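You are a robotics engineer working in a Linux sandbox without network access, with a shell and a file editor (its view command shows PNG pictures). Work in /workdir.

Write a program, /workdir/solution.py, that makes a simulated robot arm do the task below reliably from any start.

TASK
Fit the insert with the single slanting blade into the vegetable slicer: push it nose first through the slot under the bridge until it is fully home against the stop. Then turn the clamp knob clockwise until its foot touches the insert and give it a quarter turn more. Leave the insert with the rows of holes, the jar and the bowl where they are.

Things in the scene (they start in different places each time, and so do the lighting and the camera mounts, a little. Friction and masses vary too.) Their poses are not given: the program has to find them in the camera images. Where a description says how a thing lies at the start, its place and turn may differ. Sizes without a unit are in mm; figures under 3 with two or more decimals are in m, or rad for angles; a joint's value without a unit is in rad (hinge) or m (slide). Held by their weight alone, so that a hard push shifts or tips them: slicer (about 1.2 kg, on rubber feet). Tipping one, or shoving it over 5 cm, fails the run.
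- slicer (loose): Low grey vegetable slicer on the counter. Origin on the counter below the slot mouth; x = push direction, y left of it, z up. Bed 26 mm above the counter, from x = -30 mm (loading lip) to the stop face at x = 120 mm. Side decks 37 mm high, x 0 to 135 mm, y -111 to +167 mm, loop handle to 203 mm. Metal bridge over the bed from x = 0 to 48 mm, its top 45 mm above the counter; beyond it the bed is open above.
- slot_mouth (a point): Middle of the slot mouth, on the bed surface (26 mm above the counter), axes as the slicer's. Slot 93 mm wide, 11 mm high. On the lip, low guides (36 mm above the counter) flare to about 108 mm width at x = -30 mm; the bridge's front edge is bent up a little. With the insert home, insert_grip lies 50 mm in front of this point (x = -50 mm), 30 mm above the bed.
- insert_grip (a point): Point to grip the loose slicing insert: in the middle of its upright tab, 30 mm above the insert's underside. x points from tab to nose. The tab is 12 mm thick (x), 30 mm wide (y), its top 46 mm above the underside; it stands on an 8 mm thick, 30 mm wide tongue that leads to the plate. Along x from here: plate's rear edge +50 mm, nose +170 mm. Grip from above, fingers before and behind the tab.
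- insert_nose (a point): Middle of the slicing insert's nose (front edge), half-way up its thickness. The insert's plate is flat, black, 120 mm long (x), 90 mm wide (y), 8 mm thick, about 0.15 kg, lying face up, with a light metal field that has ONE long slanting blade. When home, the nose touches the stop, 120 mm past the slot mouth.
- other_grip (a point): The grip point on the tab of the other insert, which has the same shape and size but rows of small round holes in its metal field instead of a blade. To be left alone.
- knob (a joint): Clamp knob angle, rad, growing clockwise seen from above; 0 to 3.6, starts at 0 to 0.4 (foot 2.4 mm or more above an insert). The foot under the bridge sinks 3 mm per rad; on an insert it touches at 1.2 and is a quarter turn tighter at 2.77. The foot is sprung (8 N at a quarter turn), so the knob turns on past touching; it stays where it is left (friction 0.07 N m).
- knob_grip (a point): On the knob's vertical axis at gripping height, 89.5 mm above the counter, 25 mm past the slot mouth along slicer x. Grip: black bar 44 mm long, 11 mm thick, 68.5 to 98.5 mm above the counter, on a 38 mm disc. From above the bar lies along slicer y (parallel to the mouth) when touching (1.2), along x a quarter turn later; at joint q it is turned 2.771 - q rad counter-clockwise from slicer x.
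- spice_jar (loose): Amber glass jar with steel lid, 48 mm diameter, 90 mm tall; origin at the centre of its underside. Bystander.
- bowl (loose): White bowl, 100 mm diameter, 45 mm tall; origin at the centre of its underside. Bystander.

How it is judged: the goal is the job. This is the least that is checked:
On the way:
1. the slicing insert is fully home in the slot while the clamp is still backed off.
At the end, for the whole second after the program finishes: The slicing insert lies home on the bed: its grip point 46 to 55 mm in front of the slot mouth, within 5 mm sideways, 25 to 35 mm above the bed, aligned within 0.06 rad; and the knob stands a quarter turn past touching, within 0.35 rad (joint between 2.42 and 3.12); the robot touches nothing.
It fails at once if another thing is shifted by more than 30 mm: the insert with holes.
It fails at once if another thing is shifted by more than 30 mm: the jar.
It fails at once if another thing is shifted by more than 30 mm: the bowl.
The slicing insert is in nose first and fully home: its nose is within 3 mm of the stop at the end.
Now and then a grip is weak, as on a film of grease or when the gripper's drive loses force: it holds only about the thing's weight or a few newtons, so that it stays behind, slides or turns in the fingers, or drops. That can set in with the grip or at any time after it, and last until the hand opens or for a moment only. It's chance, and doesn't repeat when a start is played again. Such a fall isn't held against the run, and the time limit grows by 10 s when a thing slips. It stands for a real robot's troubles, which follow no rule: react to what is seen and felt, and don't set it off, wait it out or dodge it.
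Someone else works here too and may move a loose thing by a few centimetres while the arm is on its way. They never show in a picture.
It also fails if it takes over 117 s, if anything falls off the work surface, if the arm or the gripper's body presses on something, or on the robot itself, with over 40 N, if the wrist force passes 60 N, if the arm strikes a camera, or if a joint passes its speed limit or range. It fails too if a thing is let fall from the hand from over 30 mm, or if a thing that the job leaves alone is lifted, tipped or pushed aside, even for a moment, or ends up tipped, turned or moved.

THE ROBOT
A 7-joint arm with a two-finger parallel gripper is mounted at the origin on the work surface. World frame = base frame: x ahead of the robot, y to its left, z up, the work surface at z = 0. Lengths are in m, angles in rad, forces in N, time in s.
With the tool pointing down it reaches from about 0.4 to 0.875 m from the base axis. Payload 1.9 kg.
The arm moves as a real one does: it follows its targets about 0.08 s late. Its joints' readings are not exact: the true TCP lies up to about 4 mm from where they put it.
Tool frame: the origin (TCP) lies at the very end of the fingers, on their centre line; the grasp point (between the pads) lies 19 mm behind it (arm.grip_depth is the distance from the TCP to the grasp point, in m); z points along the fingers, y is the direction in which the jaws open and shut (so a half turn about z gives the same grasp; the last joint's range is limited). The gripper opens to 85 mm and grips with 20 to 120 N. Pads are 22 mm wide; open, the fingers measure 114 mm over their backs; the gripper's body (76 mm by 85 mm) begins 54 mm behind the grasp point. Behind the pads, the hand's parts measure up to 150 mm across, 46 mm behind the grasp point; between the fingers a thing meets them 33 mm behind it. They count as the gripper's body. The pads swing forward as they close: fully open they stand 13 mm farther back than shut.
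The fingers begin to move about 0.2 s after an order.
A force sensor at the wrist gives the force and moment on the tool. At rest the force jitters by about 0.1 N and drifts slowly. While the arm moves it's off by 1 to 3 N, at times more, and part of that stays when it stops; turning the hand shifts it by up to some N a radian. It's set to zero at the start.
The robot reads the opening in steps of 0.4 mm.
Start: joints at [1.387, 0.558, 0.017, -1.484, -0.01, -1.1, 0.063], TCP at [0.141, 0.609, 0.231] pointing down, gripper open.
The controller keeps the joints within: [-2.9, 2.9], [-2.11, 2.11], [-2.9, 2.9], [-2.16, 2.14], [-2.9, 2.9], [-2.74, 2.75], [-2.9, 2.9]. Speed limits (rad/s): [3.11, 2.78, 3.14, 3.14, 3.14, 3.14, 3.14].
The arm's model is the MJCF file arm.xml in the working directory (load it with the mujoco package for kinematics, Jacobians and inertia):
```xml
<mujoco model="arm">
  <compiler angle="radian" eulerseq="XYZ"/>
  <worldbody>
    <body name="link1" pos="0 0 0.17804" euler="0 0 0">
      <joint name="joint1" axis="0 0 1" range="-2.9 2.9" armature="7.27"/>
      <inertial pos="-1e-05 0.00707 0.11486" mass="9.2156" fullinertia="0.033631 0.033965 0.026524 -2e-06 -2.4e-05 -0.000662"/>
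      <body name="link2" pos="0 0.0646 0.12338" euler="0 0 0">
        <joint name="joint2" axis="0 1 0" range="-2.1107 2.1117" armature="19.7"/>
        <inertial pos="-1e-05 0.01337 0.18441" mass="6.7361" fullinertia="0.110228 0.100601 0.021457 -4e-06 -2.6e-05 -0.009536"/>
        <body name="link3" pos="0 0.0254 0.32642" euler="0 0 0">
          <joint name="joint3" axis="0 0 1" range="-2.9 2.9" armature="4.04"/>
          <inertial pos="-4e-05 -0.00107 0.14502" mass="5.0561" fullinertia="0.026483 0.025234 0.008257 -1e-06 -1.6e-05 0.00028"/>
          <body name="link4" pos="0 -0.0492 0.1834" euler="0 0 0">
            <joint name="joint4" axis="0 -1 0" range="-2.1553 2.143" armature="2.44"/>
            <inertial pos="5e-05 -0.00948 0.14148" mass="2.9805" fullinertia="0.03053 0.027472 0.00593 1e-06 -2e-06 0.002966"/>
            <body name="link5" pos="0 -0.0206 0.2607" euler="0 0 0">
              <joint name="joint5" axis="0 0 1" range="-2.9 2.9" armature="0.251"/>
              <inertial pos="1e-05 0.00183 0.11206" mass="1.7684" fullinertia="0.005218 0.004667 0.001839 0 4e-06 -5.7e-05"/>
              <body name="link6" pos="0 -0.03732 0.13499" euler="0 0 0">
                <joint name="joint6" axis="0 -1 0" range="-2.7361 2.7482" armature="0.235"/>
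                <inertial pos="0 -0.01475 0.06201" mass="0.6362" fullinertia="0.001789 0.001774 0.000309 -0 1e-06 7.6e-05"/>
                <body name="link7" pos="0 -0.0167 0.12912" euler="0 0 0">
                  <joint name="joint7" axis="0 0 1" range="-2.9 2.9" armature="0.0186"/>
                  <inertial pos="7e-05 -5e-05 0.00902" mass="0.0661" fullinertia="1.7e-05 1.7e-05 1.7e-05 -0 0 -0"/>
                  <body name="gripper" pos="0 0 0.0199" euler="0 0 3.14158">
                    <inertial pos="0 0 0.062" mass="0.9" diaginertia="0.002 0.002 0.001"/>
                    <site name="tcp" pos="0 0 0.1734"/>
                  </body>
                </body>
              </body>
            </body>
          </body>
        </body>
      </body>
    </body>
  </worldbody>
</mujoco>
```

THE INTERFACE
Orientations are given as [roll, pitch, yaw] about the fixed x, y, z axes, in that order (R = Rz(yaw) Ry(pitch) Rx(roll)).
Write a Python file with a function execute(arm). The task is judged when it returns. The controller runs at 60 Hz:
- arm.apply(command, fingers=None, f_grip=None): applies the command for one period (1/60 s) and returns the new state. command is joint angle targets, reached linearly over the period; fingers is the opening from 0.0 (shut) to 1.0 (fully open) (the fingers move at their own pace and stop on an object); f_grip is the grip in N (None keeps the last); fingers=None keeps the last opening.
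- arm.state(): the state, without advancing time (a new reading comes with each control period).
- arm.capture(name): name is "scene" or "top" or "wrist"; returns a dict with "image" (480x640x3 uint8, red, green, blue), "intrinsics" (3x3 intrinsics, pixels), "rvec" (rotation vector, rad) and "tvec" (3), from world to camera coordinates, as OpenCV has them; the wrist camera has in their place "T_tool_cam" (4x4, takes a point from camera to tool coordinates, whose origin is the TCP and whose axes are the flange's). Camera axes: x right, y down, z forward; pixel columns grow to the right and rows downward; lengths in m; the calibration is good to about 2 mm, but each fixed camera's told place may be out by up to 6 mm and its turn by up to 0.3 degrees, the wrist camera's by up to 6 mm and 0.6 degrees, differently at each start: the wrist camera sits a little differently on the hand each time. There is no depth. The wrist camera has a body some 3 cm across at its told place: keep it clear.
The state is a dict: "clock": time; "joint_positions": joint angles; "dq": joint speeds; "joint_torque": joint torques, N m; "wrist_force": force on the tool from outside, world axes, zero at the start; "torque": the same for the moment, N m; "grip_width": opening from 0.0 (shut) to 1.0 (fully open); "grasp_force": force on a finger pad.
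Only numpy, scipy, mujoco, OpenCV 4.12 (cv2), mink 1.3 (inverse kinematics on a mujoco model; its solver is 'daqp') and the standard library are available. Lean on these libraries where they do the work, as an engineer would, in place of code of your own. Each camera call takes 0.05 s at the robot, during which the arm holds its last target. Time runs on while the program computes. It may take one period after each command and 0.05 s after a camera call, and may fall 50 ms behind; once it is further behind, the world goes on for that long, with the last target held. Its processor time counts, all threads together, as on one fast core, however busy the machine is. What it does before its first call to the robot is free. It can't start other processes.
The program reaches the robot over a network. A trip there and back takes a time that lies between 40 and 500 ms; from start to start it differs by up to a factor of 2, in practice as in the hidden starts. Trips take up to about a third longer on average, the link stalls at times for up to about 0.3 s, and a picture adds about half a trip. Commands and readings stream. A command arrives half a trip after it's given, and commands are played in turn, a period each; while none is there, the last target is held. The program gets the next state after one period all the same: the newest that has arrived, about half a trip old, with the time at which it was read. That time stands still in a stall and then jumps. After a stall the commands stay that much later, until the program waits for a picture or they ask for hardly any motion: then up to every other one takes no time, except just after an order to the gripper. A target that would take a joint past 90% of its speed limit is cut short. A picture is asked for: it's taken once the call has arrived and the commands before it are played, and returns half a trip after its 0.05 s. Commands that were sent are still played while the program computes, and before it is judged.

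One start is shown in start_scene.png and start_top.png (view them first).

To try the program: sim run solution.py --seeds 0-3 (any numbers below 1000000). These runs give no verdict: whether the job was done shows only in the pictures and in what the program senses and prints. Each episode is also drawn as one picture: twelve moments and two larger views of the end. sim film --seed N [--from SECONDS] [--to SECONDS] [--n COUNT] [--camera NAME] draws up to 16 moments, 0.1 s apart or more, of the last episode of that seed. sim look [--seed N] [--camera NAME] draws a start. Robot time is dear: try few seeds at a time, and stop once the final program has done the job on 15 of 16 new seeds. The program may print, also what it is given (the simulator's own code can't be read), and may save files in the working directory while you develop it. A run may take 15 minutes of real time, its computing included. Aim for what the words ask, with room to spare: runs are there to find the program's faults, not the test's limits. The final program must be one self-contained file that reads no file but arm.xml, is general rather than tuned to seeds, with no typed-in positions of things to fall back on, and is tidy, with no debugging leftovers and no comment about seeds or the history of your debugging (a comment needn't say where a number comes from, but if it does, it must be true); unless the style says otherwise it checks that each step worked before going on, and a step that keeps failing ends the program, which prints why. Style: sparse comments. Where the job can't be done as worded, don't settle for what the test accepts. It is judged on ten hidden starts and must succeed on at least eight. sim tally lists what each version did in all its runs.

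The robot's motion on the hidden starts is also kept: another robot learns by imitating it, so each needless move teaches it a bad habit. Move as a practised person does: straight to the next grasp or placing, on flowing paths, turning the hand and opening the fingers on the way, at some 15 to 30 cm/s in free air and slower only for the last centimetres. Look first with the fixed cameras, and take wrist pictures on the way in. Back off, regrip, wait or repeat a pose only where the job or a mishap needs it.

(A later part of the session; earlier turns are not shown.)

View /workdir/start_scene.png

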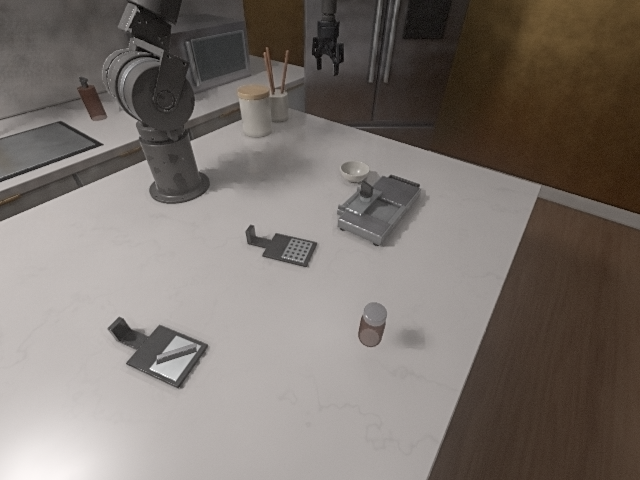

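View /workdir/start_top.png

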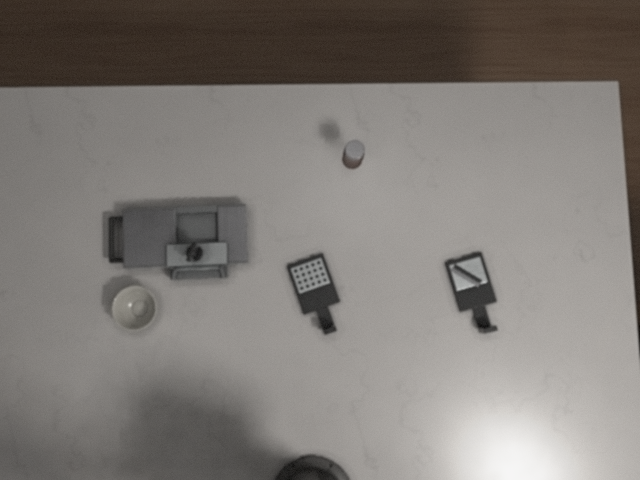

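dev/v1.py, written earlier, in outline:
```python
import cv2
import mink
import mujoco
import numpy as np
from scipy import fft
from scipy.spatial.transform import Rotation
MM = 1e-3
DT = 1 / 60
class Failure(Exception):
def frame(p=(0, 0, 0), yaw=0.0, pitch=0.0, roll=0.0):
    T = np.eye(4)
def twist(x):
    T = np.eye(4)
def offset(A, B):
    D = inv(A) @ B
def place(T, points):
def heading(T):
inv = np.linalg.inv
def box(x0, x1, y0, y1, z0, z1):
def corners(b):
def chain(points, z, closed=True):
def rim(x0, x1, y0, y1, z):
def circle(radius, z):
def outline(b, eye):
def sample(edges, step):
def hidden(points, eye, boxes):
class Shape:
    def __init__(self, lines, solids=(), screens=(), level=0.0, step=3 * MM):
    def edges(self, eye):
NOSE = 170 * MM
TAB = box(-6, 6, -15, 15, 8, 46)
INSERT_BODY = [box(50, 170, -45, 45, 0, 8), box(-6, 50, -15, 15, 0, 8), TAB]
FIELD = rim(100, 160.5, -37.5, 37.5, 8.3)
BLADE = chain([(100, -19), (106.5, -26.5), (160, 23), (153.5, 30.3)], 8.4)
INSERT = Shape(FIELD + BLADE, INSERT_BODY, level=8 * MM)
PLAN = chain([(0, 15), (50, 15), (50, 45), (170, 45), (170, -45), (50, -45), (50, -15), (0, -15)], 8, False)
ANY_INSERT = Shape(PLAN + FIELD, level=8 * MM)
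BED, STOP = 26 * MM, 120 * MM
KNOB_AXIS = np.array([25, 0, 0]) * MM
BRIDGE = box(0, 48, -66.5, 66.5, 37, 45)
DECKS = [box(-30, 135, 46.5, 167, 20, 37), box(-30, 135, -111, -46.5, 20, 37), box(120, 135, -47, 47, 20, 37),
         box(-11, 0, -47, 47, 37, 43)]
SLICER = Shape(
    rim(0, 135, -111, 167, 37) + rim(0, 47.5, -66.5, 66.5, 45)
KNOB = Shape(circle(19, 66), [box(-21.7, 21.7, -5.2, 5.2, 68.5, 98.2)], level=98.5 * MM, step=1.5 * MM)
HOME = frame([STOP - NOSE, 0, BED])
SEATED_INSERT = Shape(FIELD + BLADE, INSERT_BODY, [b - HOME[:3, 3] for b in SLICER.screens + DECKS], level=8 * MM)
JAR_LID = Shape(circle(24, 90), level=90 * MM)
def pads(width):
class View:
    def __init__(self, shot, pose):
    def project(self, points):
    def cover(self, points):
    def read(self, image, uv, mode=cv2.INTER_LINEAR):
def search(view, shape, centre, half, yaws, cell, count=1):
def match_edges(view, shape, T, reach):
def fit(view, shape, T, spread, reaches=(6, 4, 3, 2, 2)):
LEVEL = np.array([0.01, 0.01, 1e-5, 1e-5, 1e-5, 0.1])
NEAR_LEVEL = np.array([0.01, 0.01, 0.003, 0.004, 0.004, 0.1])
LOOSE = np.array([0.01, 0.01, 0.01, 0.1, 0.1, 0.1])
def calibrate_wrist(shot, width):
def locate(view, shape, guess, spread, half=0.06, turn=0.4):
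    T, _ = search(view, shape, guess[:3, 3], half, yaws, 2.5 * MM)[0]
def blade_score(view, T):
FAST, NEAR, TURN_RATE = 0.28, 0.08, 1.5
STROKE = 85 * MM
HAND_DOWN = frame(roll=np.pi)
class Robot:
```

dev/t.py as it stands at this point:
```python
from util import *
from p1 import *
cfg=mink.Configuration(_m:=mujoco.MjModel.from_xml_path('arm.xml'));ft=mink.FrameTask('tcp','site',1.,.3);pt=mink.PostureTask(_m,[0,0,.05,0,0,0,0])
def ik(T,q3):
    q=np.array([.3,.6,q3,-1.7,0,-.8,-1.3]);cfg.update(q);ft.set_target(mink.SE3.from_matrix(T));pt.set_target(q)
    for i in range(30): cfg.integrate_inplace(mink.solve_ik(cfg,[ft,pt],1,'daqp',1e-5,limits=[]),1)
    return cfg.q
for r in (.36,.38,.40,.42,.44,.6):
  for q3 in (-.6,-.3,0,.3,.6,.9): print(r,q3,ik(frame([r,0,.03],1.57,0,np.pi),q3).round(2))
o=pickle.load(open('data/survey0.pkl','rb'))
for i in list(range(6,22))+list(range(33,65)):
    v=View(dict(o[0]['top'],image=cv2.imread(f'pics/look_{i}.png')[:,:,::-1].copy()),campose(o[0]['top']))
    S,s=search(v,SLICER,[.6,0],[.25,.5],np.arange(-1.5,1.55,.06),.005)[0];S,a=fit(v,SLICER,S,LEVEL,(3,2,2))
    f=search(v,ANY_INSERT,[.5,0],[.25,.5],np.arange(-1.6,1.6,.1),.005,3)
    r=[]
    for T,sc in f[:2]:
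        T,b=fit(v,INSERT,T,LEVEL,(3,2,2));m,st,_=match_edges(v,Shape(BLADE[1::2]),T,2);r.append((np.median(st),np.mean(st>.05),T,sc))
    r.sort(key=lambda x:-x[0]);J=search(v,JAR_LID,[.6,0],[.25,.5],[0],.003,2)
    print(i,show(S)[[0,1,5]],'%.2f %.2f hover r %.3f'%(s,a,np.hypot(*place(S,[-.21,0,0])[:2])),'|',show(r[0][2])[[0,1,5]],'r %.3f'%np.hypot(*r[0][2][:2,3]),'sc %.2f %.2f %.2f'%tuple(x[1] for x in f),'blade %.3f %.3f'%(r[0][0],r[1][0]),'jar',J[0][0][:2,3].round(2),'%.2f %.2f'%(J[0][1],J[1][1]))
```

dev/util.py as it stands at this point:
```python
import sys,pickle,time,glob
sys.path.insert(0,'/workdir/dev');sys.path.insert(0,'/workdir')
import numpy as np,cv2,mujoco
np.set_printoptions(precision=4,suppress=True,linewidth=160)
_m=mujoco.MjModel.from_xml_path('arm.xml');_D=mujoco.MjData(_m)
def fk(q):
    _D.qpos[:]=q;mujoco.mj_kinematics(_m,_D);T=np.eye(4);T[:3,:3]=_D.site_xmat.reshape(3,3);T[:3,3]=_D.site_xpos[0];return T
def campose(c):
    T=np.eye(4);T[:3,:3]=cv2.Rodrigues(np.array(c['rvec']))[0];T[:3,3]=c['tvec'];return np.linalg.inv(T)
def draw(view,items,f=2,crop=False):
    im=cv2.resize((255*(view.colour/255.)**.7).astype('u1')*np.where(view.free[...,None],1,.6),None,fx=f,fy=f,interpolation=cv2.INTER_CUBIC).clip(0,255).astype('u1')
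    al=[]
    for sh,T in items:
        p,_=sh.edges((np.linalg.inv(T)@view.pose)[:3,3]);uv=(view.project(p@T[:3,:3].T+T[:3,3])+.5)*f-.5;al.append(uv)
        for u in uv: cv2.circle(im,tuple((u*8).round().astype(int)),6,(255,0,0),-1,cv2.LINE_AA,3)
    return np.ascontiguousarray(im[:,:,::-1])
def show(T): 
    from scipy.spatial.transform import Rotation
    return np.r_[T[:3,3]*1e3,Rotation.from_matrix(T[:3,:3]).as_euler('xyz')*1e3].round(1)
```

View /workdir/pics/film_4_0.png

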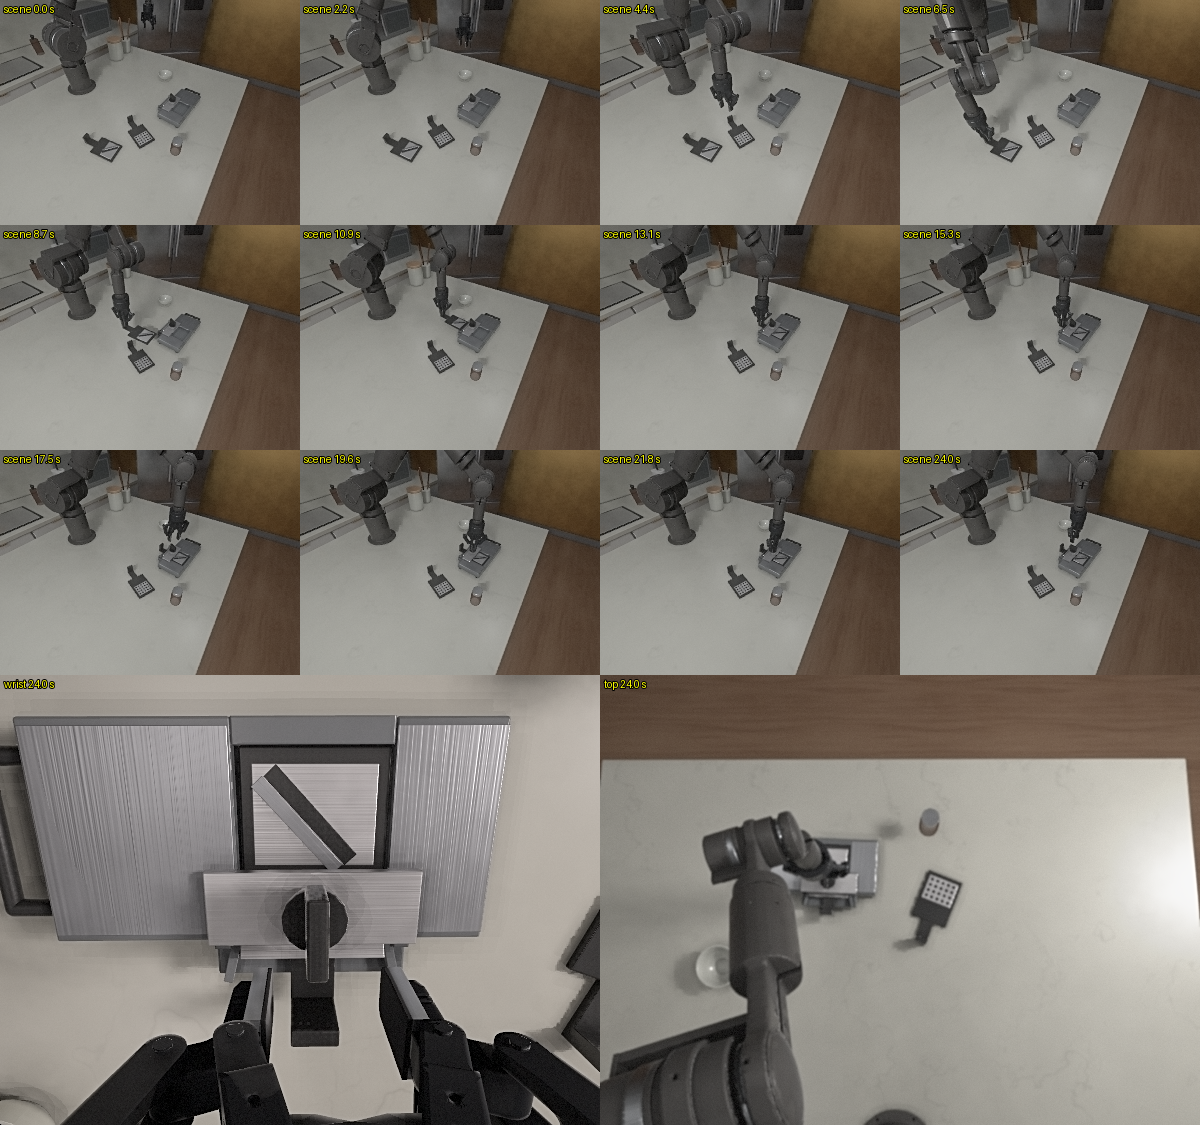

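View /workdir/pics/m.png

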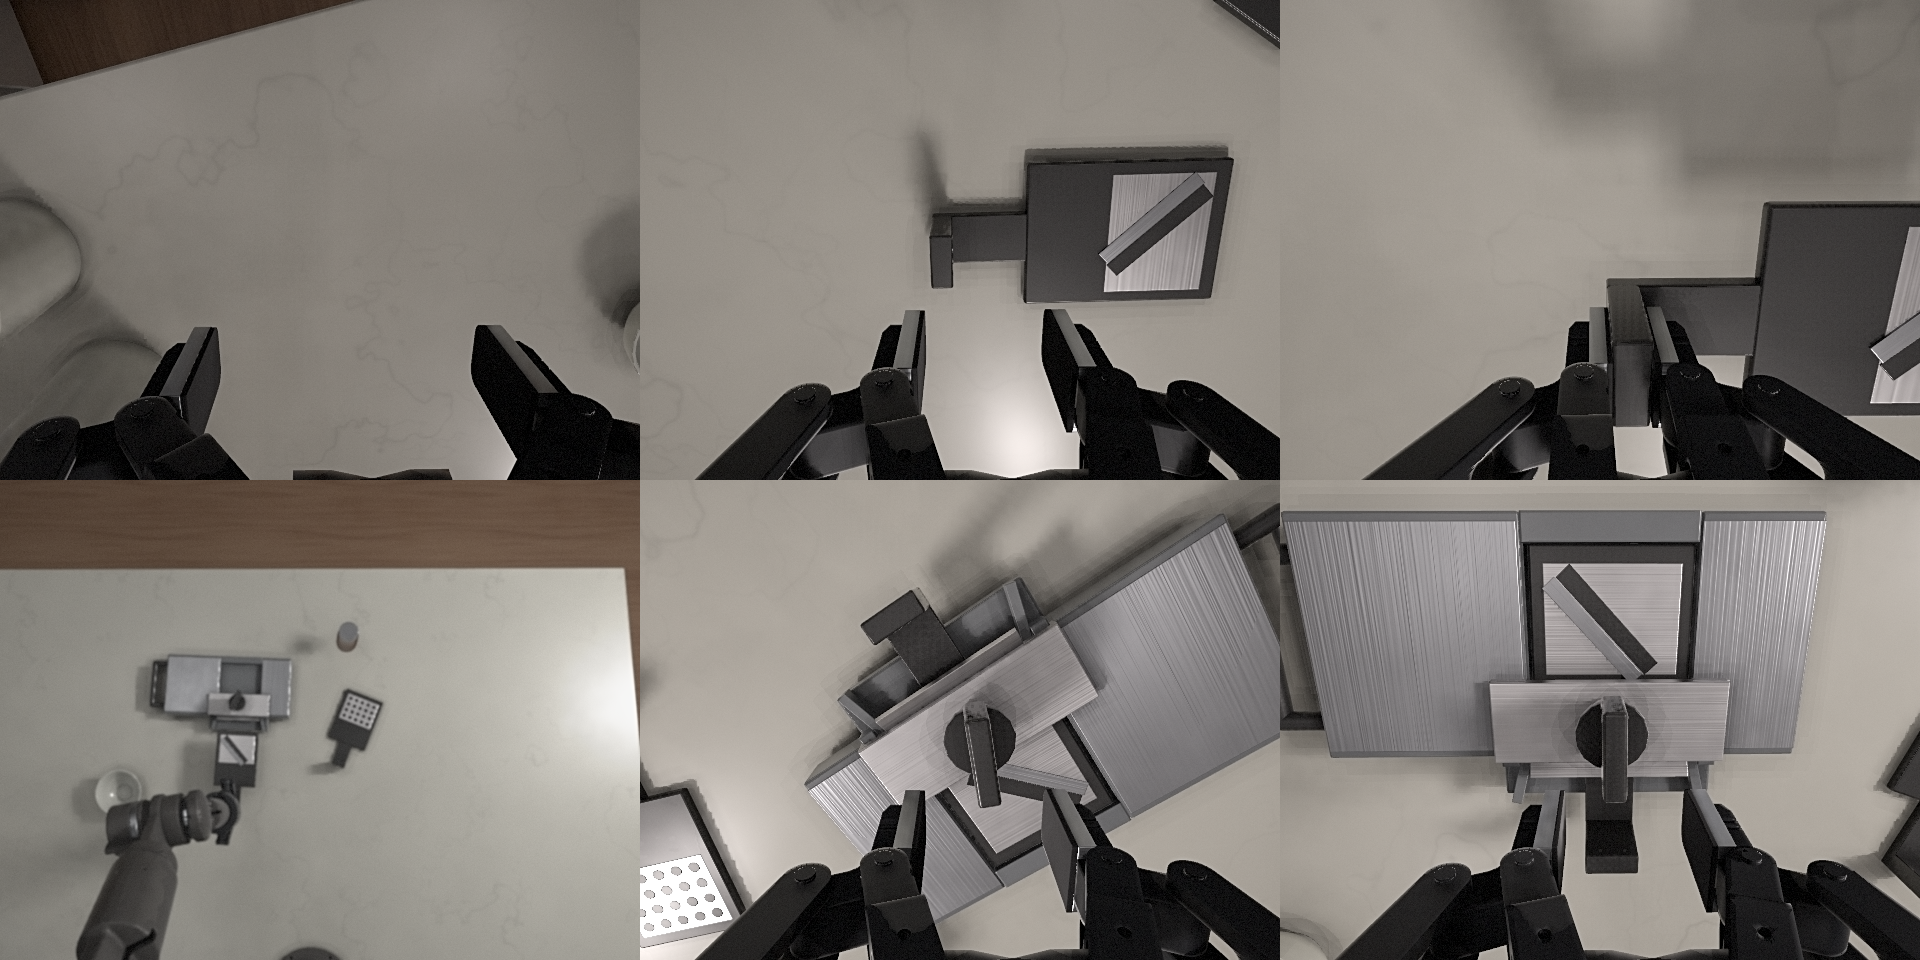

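```bash
cd /workdir; sed -i 's/view.colour\/255./np.dstack([view.grey**2]*3)/' dev/util.py; cat > dev/t.py <<'E'
from util import *
from v1 import *
log,shots=pickle.load(open('data/r_c18e4a.pkl','rb'))
class A:
    def __init__(s,i): s.i=i
    def state(s): return shots[s.i][2]
    def capture(s,n): return shots[s.i][1]
    def apply(s,*a,**k): return s.state()
M,_=calibrate_wrist(shots[1][1],85)
def V(i):
    r=Robot(A(i));r.mount=M;return r.look(shots[i][0]),r.pose
v,P=V(3);E=P@inv(GRIP);ims=[]
for sp in ([0.001, 0.003, 0.003, 0.02, 0.02, 0.005],[.002,.005,.005,.05,.05,.01]):
  for pitch in (0,.03,.06):
    T,a=fit(v,INSERT,E@frame(pitch=pitch),np.array(sp),(16,12,8,5,3,2,2));print(offset(E,T)*1e3,a)
ims.append(draw(v,[(INSERT,E)],1.5));ims.append(draw(v,[(INSERT,T)],1.5))
v,P=V(5);S,a=locate(v,SLICER,frame([.59,.16,0],-.03),NEAR_LEVEL);I,a=fit(v,SEATED_INSERT,S@HOME,LEVEL,(10,6,3,2,2));ims.append(draw(v,[(SLICER,S),(SEATED_INSERT,I)],1.5))
v,P=V(4);ims.append(draw(v,[],1.5))
cv2.imwrite('pics/m.png',np.vstack([np.hstack(ims[:2]),np.hstack(ims[2:])]))
# joint tracking
k0=[s[3] for s in shots]
Q=np.array([l[0] for l in log]);S=np.array([l[2]['joint_positions'] for l in log]);t=np.array([l[2]['clock'] for l in log])
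from scipy.optimize import least_squares
for a,b in ((k0[2],k0[3]),(k0[5],k0[6])):
  tt=t[a]+np.arange(b-a)/60;print('clock jitter',np.ptp(t[a+10:b]-tt[10:]))
  for j in range(7):
    q=Q[a:b,j];f=lambda d,x:np.interp(t[a:b]-d,tt,x);dq=np.gradient(q)*60;ddq=np.gradient(dq)*60
    r0=least_squares(lambda x:(f(x[0],q)-S[a:b,j])[20:],[.25])
    r=least_squares(lambda x:(f(x[0],q)+x[1]*f(x[0],ddq)+x[2]*np.tanh(f(x[0],dq)/.02)-S[a:b,j])[20:],[.25,0,0]);print(j,r0.x,r0.fun.std().round(4),r.x,r.fun.std().round(4))
E
python dev/t.py
```

View /workdir/pics/m.png

```text
[ 1.147  -1.2048  3.1503  0.7199  2.9489  0.8849] 0.8857142857142857
[ 1.33   -1.0133  3.8915 -3.2879 13.6186 -2.117 ] 0.8301886792452831
[ 1.2978 -0.8593  4.58   -5.2349 21.1129 -3.553 ] 0.822429906542056
[ 1.5283 -1.1082  3.5332 -5.327  12.3212 -2.4176] 0.8207547169811321
[ 1.5149 -1.0518  3.7132 -6.0771 14.2072 -2.9777] 0.8301886792452831
[ 1.2384 -0.6463  3.3058 90.353  46.0382 -3.0583] 0.4921875
clock jitter 6.666666666887977e-05
0 [0.2663] 0.0019 [ 0.2616 -0.0002 -0.0034] 0.0013
1 [0.2637] 0.0035 [ 0.2507 -0.0015 -0.0035] 0.0029
2 [0.2555] 0.0002 [ 0.2548  0.0003 -0.0002] 0.0002
3 [0.2534] 0.0015 [ 0.2461  0.002  -0.0008] 0.0013
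4 [0.2658] 0.0012 [ 0.2544  0.0009 -0.0028] 0.0007
5 [0.2541] 0.0028 [ 0.2457  0.0012 -0.0027] 0.0021
6 [0.2561] 0.0015 [ 0.2545  0.0013 -0.0009] 0.0008
clock jitter 6.666666667243248e-05
0 [-5.6157] 0.0001 [-0.022  -0.0064  0.0134] 0.0001
1 [0.2621] 0.0007 [ 0.2713 -0.0016  0.0018] 0.0005
2 [0.2631] 0.0001 [0.2254 0.0077 0.0023] 0.0001
3 [0.3566] 0.0011 [ 0.3196 -0.0004 -0.0029] 0.0009
4 [4.8577] 0.0001 [ 0.1976  0.0182 -0.0022] 0.0002
5 [0.2613] 0.001 [ 0.2498  0.0004 -0.0028] 0.0007
6 [0.253] 0.0031 [0.253  0.0013 0.    ] 0.0018
```

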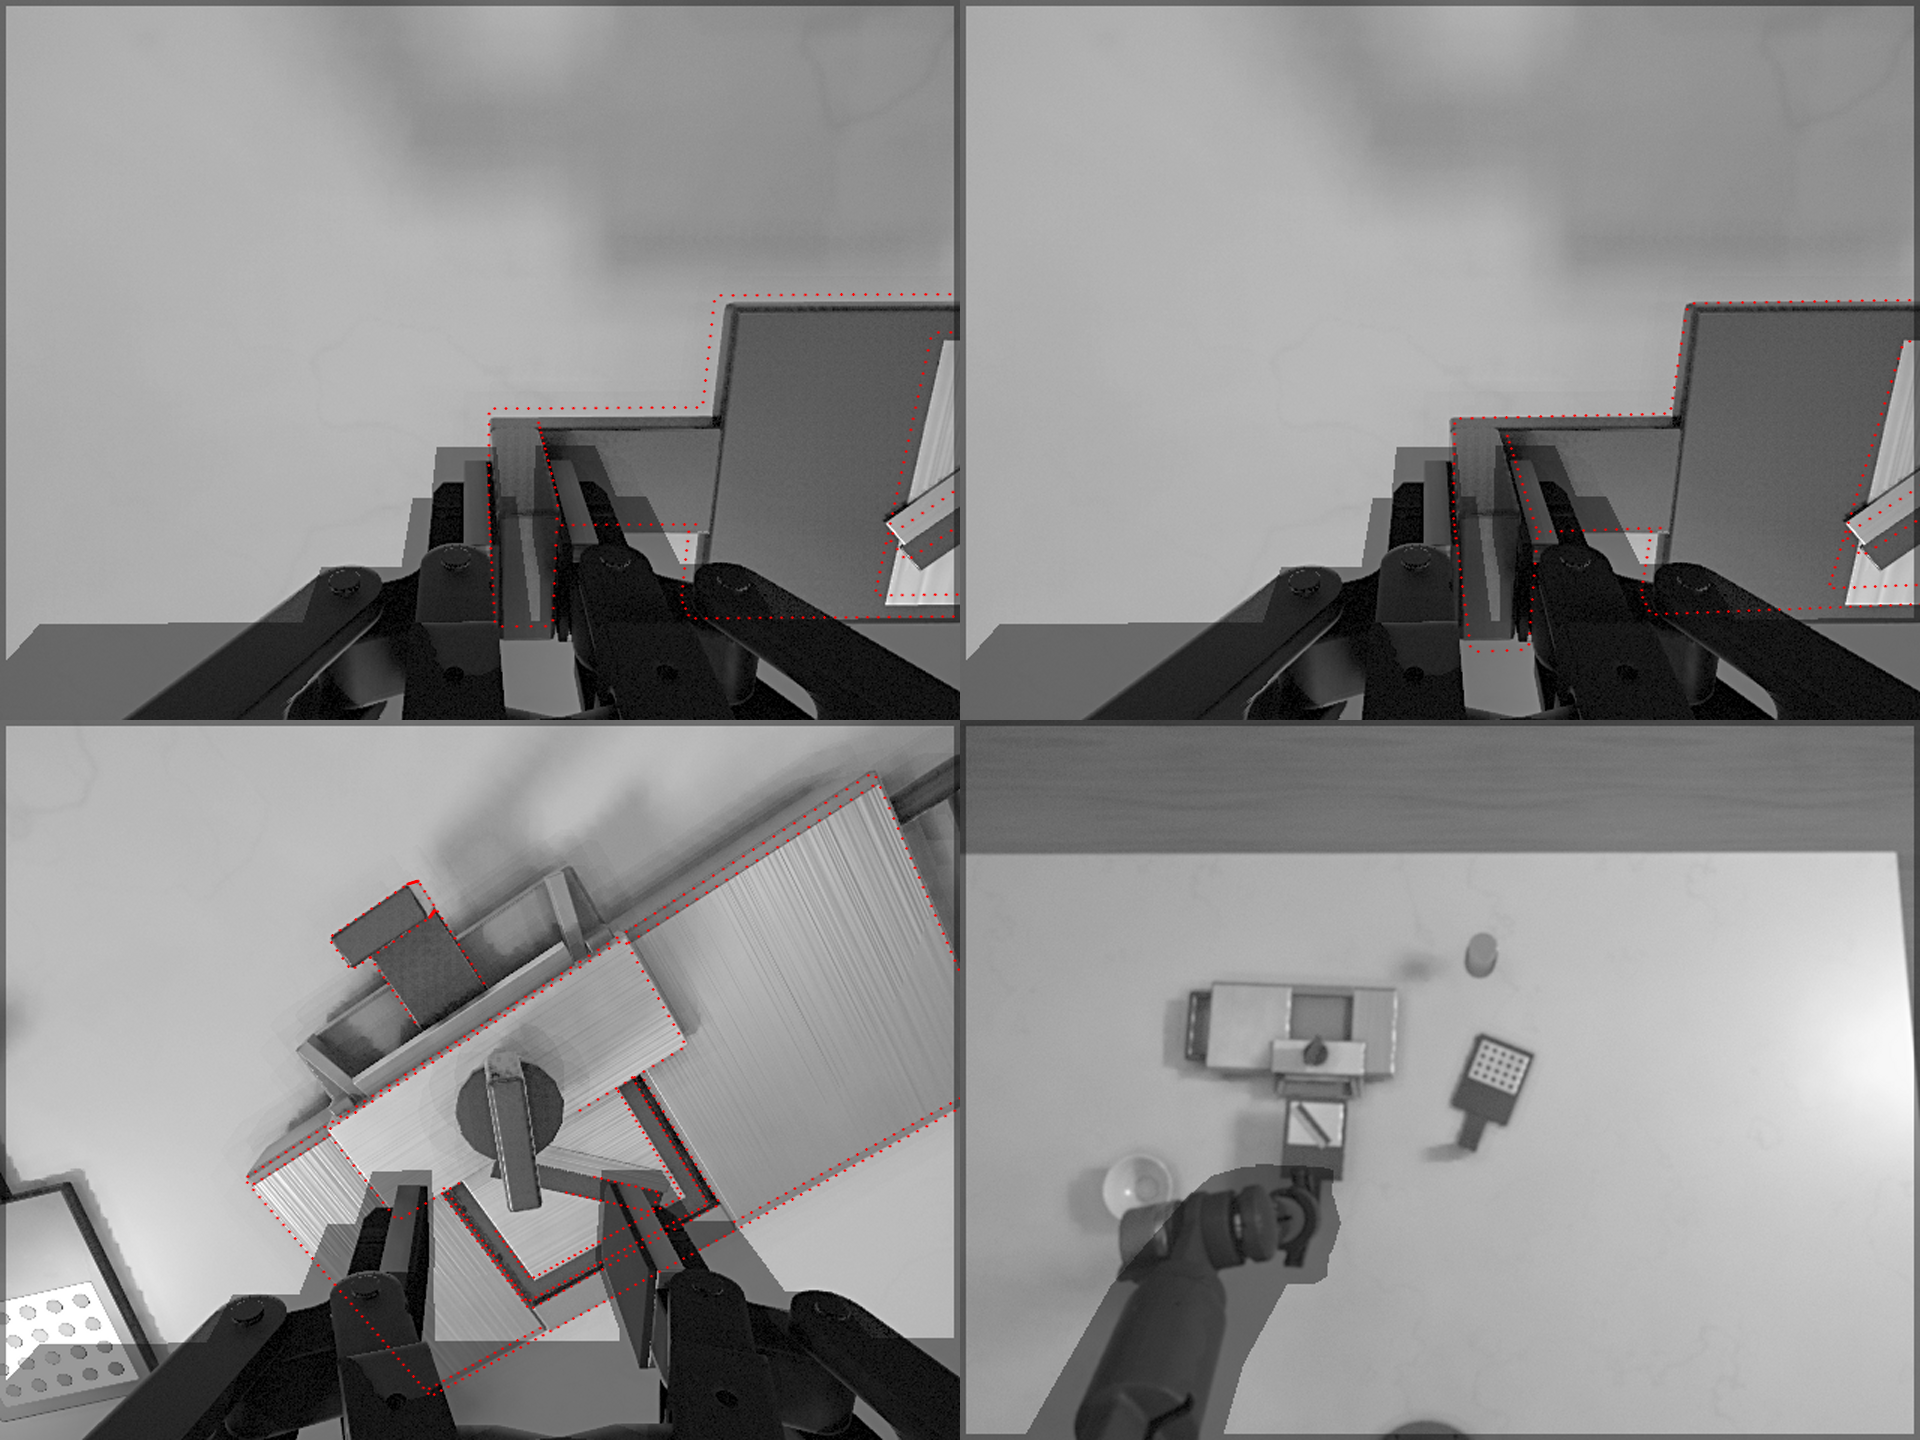

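```bash
cd /workdir; cat dev/v1.py > dev/run.py; cat >> dev/run.py <<'E'
def execute(arm):
    job=Job(arm);job.survey();r=job.robot;r.capture('scene');r.opening=APPROACH_OPENING
    r.move([(raised(job.slicer@frame([.06,.03,0])@GRIP,.2),FAST)],.5);r.look('wrist');r.look('wrist')
    r.move([(raised(job.insert@frame([.015,0,0])@GRIP,.115),FAST)],.6);r.look('wrist');r.look('wrist')
E
sed 's/r_{h}/s_{h}/' dev/tail.py >> dev/run.py; sim run dev/run.py --seeds 1-7 | grep -E "seed|survey|calib|log|Err"
```

```text
seed 1: ran (10.16 s, 0.27 s of it while the program computed)
    calib 0.9896907216494846 0.35415
    survey [615.8 119.8   0.    0.   -0.  424. ] 0.8627906976744186 [ 500.6 -284.1   -0.     0.     0.   117.6] [np.float64(0.9302408527513207), np.float64(-0.004791561054940259)] [787. -81.   0.   0.   0.   0.]
    log 680990
seed 2: ran (9.43 s, 0.24 s of it while the program computed)
    calib 0.9948453608247423 0.295825
    survey [605.6 168.7  -0.   -0.    0.   -5.6] 0.8298368298368298 [ 471.7 -228.4    0.    -0.     0.  -469.5] [np.float64(0.0014624251984516816), np.float64(0.925151258006079)] [784. -99.   0.   0.   0.   0.]
    log ad7b37
seed 3: ran (10.28 s, 0.22 s of it while the program computed)
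    calib 0.9896907216494846 0.364575
    survey [665.2 125.7  -0.   -0.    0.  231.7] 0.727906976744186 [ 488.7 -247.7   -0.     0.     0.  -416.9] [np.float64(-0.010089639356616291), np.float64(0.9369576003852331)] [757. -93.   0.   0.   0.   0.]
    log 72cfea
seed 4: ran (9.51 s, 0.35 s of it while the program computed)
    calib 0.979381443298969 0.30835
    survey [578.1 183.7  -0.   -0.    0.   -6.2] 0.7757009345794392 [ 489.1 -195.2   -0.    -0.     0.  -175.7] [np.float64(-0.0028373217909640055), np.float64(0.9082641235181622)] [796. -54.   0.   0.   0.   0.]
    log 81be3f
seed 5: ran (9.74 s, 0.25 s of it while the program computed)
    calib 0.9896907216494846 0.35207499999999997
    survey [600.9 277.3  -0.   -0.    0.   88.7] 0.7219626168224299 [ 460.8 -100.6   -0.    -0.     0.  -504.8] [np.float64(0.9139789261237214), np.float64(-0.0316749192581527)] [730. -45.   0.   0.   0.   0.]
    log f2bad7
seed 6: ran (9.03 s, 0.35 s of it while the program computed)
    calib 0.9948453608247423 0.2854
    survey [609.5 257.6  -0.   -0.    0.  135.4] 0.9018691588785047 [ 485.1  -85.3   -0.     0.     0.  -189.8] [np.float64(0.003149854933862783), np.float64(0.9356968490288349)] [787. -75.   0.   0.   0.   0.]
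    log 32ba3f
seed 7: ran (10.07 s, 0.14 s of it while the program computed)
    calib 1.0 0.34375
    survey [636.9 209.2  -0.   -0.    0.   58.2] 0.8154205607476636 [ 487.9 -269.9   -0.     0.     0.   397.9] [np.float64(0.0022149119356215555), np.float64(0.935993739684789)] [718. -57.   0.   0.   0.   0.]
    log 5fbf52
seed 1 drawn, picture: /workdir/pics/film_11_1.png
seed 2 drawn, picture: /workdir/pics/film_11_2.png
seed 3 drawn, picture: /workdir/pics/film_11_3.png
seed 4 drawn, picture: /workdir/pics/film_11_4.png
seed 5 drawn, picture: /workdir/pics/film_11_5.png
seed 6 drawn, picture: /workdir/pics/film_11_6.png
seed 7 drawn, picture: /workdir/pics/film_11_7.png
```

```bash
cd /workdir; cat >> dev/util.py <<'E'
def replay(mod,path):
    log,shots=pickle.load(open(path,'rb'))
    class A:
        def __init__(s,i): s.i=i
        def state(s): return shots[s.i][2]
        def capture(s,n): return shots[s.i][1]
        def apply(s,*a,**k): return s.state()
    M,_=mod.calibrate_wrist(shots[1][1],85)
    def V(i):
        r=mod.Robot(A(i));r.mount=M;v=r.look(shots[i][0]);v.tool=r.pose;return v
    return log,shots,V
E
cat > dev/t.py <<'E'
from util import *
import v1
from v1 import *
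ims=[];D=[]
for f in sorted(glob.glob('data/s_*.pkl')):
    log,shots,V=replay(v1,f);top=V(0)
    S0,_=search(top,SLICER,[.55,0],(.3,.55),np.arange(-1.5,1.55,.06),.005)[0];St,a=fit(top,SLICER,S0,LEVEL,(3,2,2))
    It=max([fit(top,INSERT,T,LEVEL,(3,2,2))[0] for T,_ in search(top,ANY_INSERT,[.55,0],(.3,.55),np.arange(-1.6,1.65,.1),.005,2)],key=lambda T:blade_score(top,T))
    print(f)
    for i in (3,4): S,a=locate(V(i),SLICER,St,NEAR_LEVEL);print('  S',show(S),round(a,2),'top-wrist',(show(St)-show(S))[[0,1,5]])
    for i in (5,6): I,a=locate(V(i),INSERT,It,NEAR_LEVEL);print('  I',show(I),round(a,2),'top-wrist',(show(It)-show(I))[[0,1,5]])
    D.append((f,S,I,St,It))
    u=(top.project(place(St,[.06,.03,.04]))*5).astype(int);a=draw(top,[(SLICER,St),(INSERT,It)],5);w=(top.project(place(It,[.08,0,0]))*5).astype(int)
    ims.append(np.hstack([a[u[1]-240:u[1]+240,u[0]-400:u[0]+400],a[w[1]-240:w[1]+240,w[0]-150:w[0]+150]]))
cv2.imwrite('pics/m.png',np.vstack([np.hstack(ims[i:i+2]) for i in (0,2,4)]));pickle.dump(D,open('data/truth.pkl','wb'))
E
python dev/t.py
```

View /workdir/pics/m.png

```text
data/s_32ba3f.pkl
  S [612.5 262.8  -2.   -1.4  -0.2 148.9] 0.87 top-wrist [ -3.   -5.2 -13.5]
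  S [612.2 262.9  -2.1  -1.4  -0.1 149.4] 0.86 top-wrist [ -2.7  -5.3 -14. ]
  I [ 490.   -84.    -3.9    0.4    0.5 -170.1] 0.86 top-wrist [ -4.9  -1.3 -19.7]
  I [ 490.2  -84.    -4.     0.4    0.5 -170.1] 0.86 top-wrist [ -5.1  -1.3 -19.7]
data/s_5fbf52.pkl
  S [639.8 212.8  -1.2  -1.2  -0.3  79.6] 0.89 top-wrist [ -2.9  -3.6 -21.4]
  S [639.5 212.9  -1.3  -1.4  -0.3  80.1] 0.9 top-wrist [ -2.6  -3.7 -21.9]
  I [ 493.5 -268.5   -1.     0.4   -0.6  417.6] 0.83 top-wrist [ -5.6  -1.4 -19.7]
  I [ 493.4 -268.5   -0.8    0.4   -0.6  417.4] 0.84 top-wrist [ -5.5  -1.4 -19.5]
data/s_680990.pkl
  S [622.7 113.9  -1.5  -0.2  -0.3 436.9] 0.86 top-wrist [ -6.9   5.9 -12.9]
  S [622.5 114.1  -1.2  -0.3  -0.5 437.3] 0.86 top-wrist [ -6.7   5.7 -13.3]
  I [ 509.7 -294.8   -0.7    0.3   -0.5  132.9] 0.86 top-wrist [ -9.1  10.7 -15.3]
  I [ 509.2 -294.6   -1.1    0.4   -0.4  133.2] 0.86 top-wrist [ -8.6  10.5 -15.6]
data/s_72cfea.pkl
  S [664.4 130.6  -2.8  -1.8   0.8 254.1] 0.95 top-wrist [  0.8  -4.9 -22.4]
  S [664.  130.8  -3.   -1.7   0.8 254.9] 0.93 top-wrist [  1.2  -5.1 -23.2]
  I [ 476.8 -223.    -3.3    0.1    1.  -394.1] 0.9 top-wrist [ 11.9 -24.7 -22.8]
  I [ 476.9 -223.1   -3.6    0.2    1.  -394.2] 0.91 top-wrist [ 11.8 -24.6 -22.7]
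data/s_81be3f.pkl
  S [581.8 187.5  -2.5  -1.6   0.1   5. ] 0.86 top-wrist [ -3.7  -3.8 -11.2]
  S [582.1 188.2  -1.6  -1.2  -0.1   5.9] 0.86 top-wrist [ -4.   -4.5 -12.1]
  I [ 496.3 -200.4   -1.6    0.2   -0.  -120.4] 0.85 top-wrist [ -7.2   5.2 -55.3]
  I [ 496.7 -200.4   -1.2    0.2   -0.1 -120.7] 0.84 top-wrist [ -7.6   5.2 -55. ]
data/s_ad7b37.pkl
  S [599.4 170.4  -1.1   0.4  -0.    8.9] 0.82 top-wrist [  6.2  -1.7 -14.5]
  S [599.1 170.5  -1.4   0.3  -0.    9.4] 0.83 top-wrist [  6.5  -1.8 -15. ]
  I [ 483.3 -240.4   -1.9    0.4    0.5 -434.6] 0.77 top-wrist [-11.6  12.  -34.9]
  I [ 483.9 -241.1   -3.     0.2    0.4 -433.5] 0.82 top-wrist [-12.2  12.7 -36. ]
data/s_f2bad7.pkl
  S [600.4 281.   -2.4  -1.4   0.7 104.7] 0.94 top-wrist [  0.5  -3.7 -16. ]
  S [599.9 280.7  -3.3  -1.5   0.7 104.3] 0.94 top-wrist [  1.   -3.4 -15.6]
  I [ 462.5 -103.4   -1.6    0.1   -0.1 -470.9] 0.85 top-wrist [ -1.7   2.8 -33.9]
  I [ 462.8 -103.4   -1.7    0.2   -0.1 -471.3] 0.84 top-wrist [ -2.    2.8 -33.5]
```

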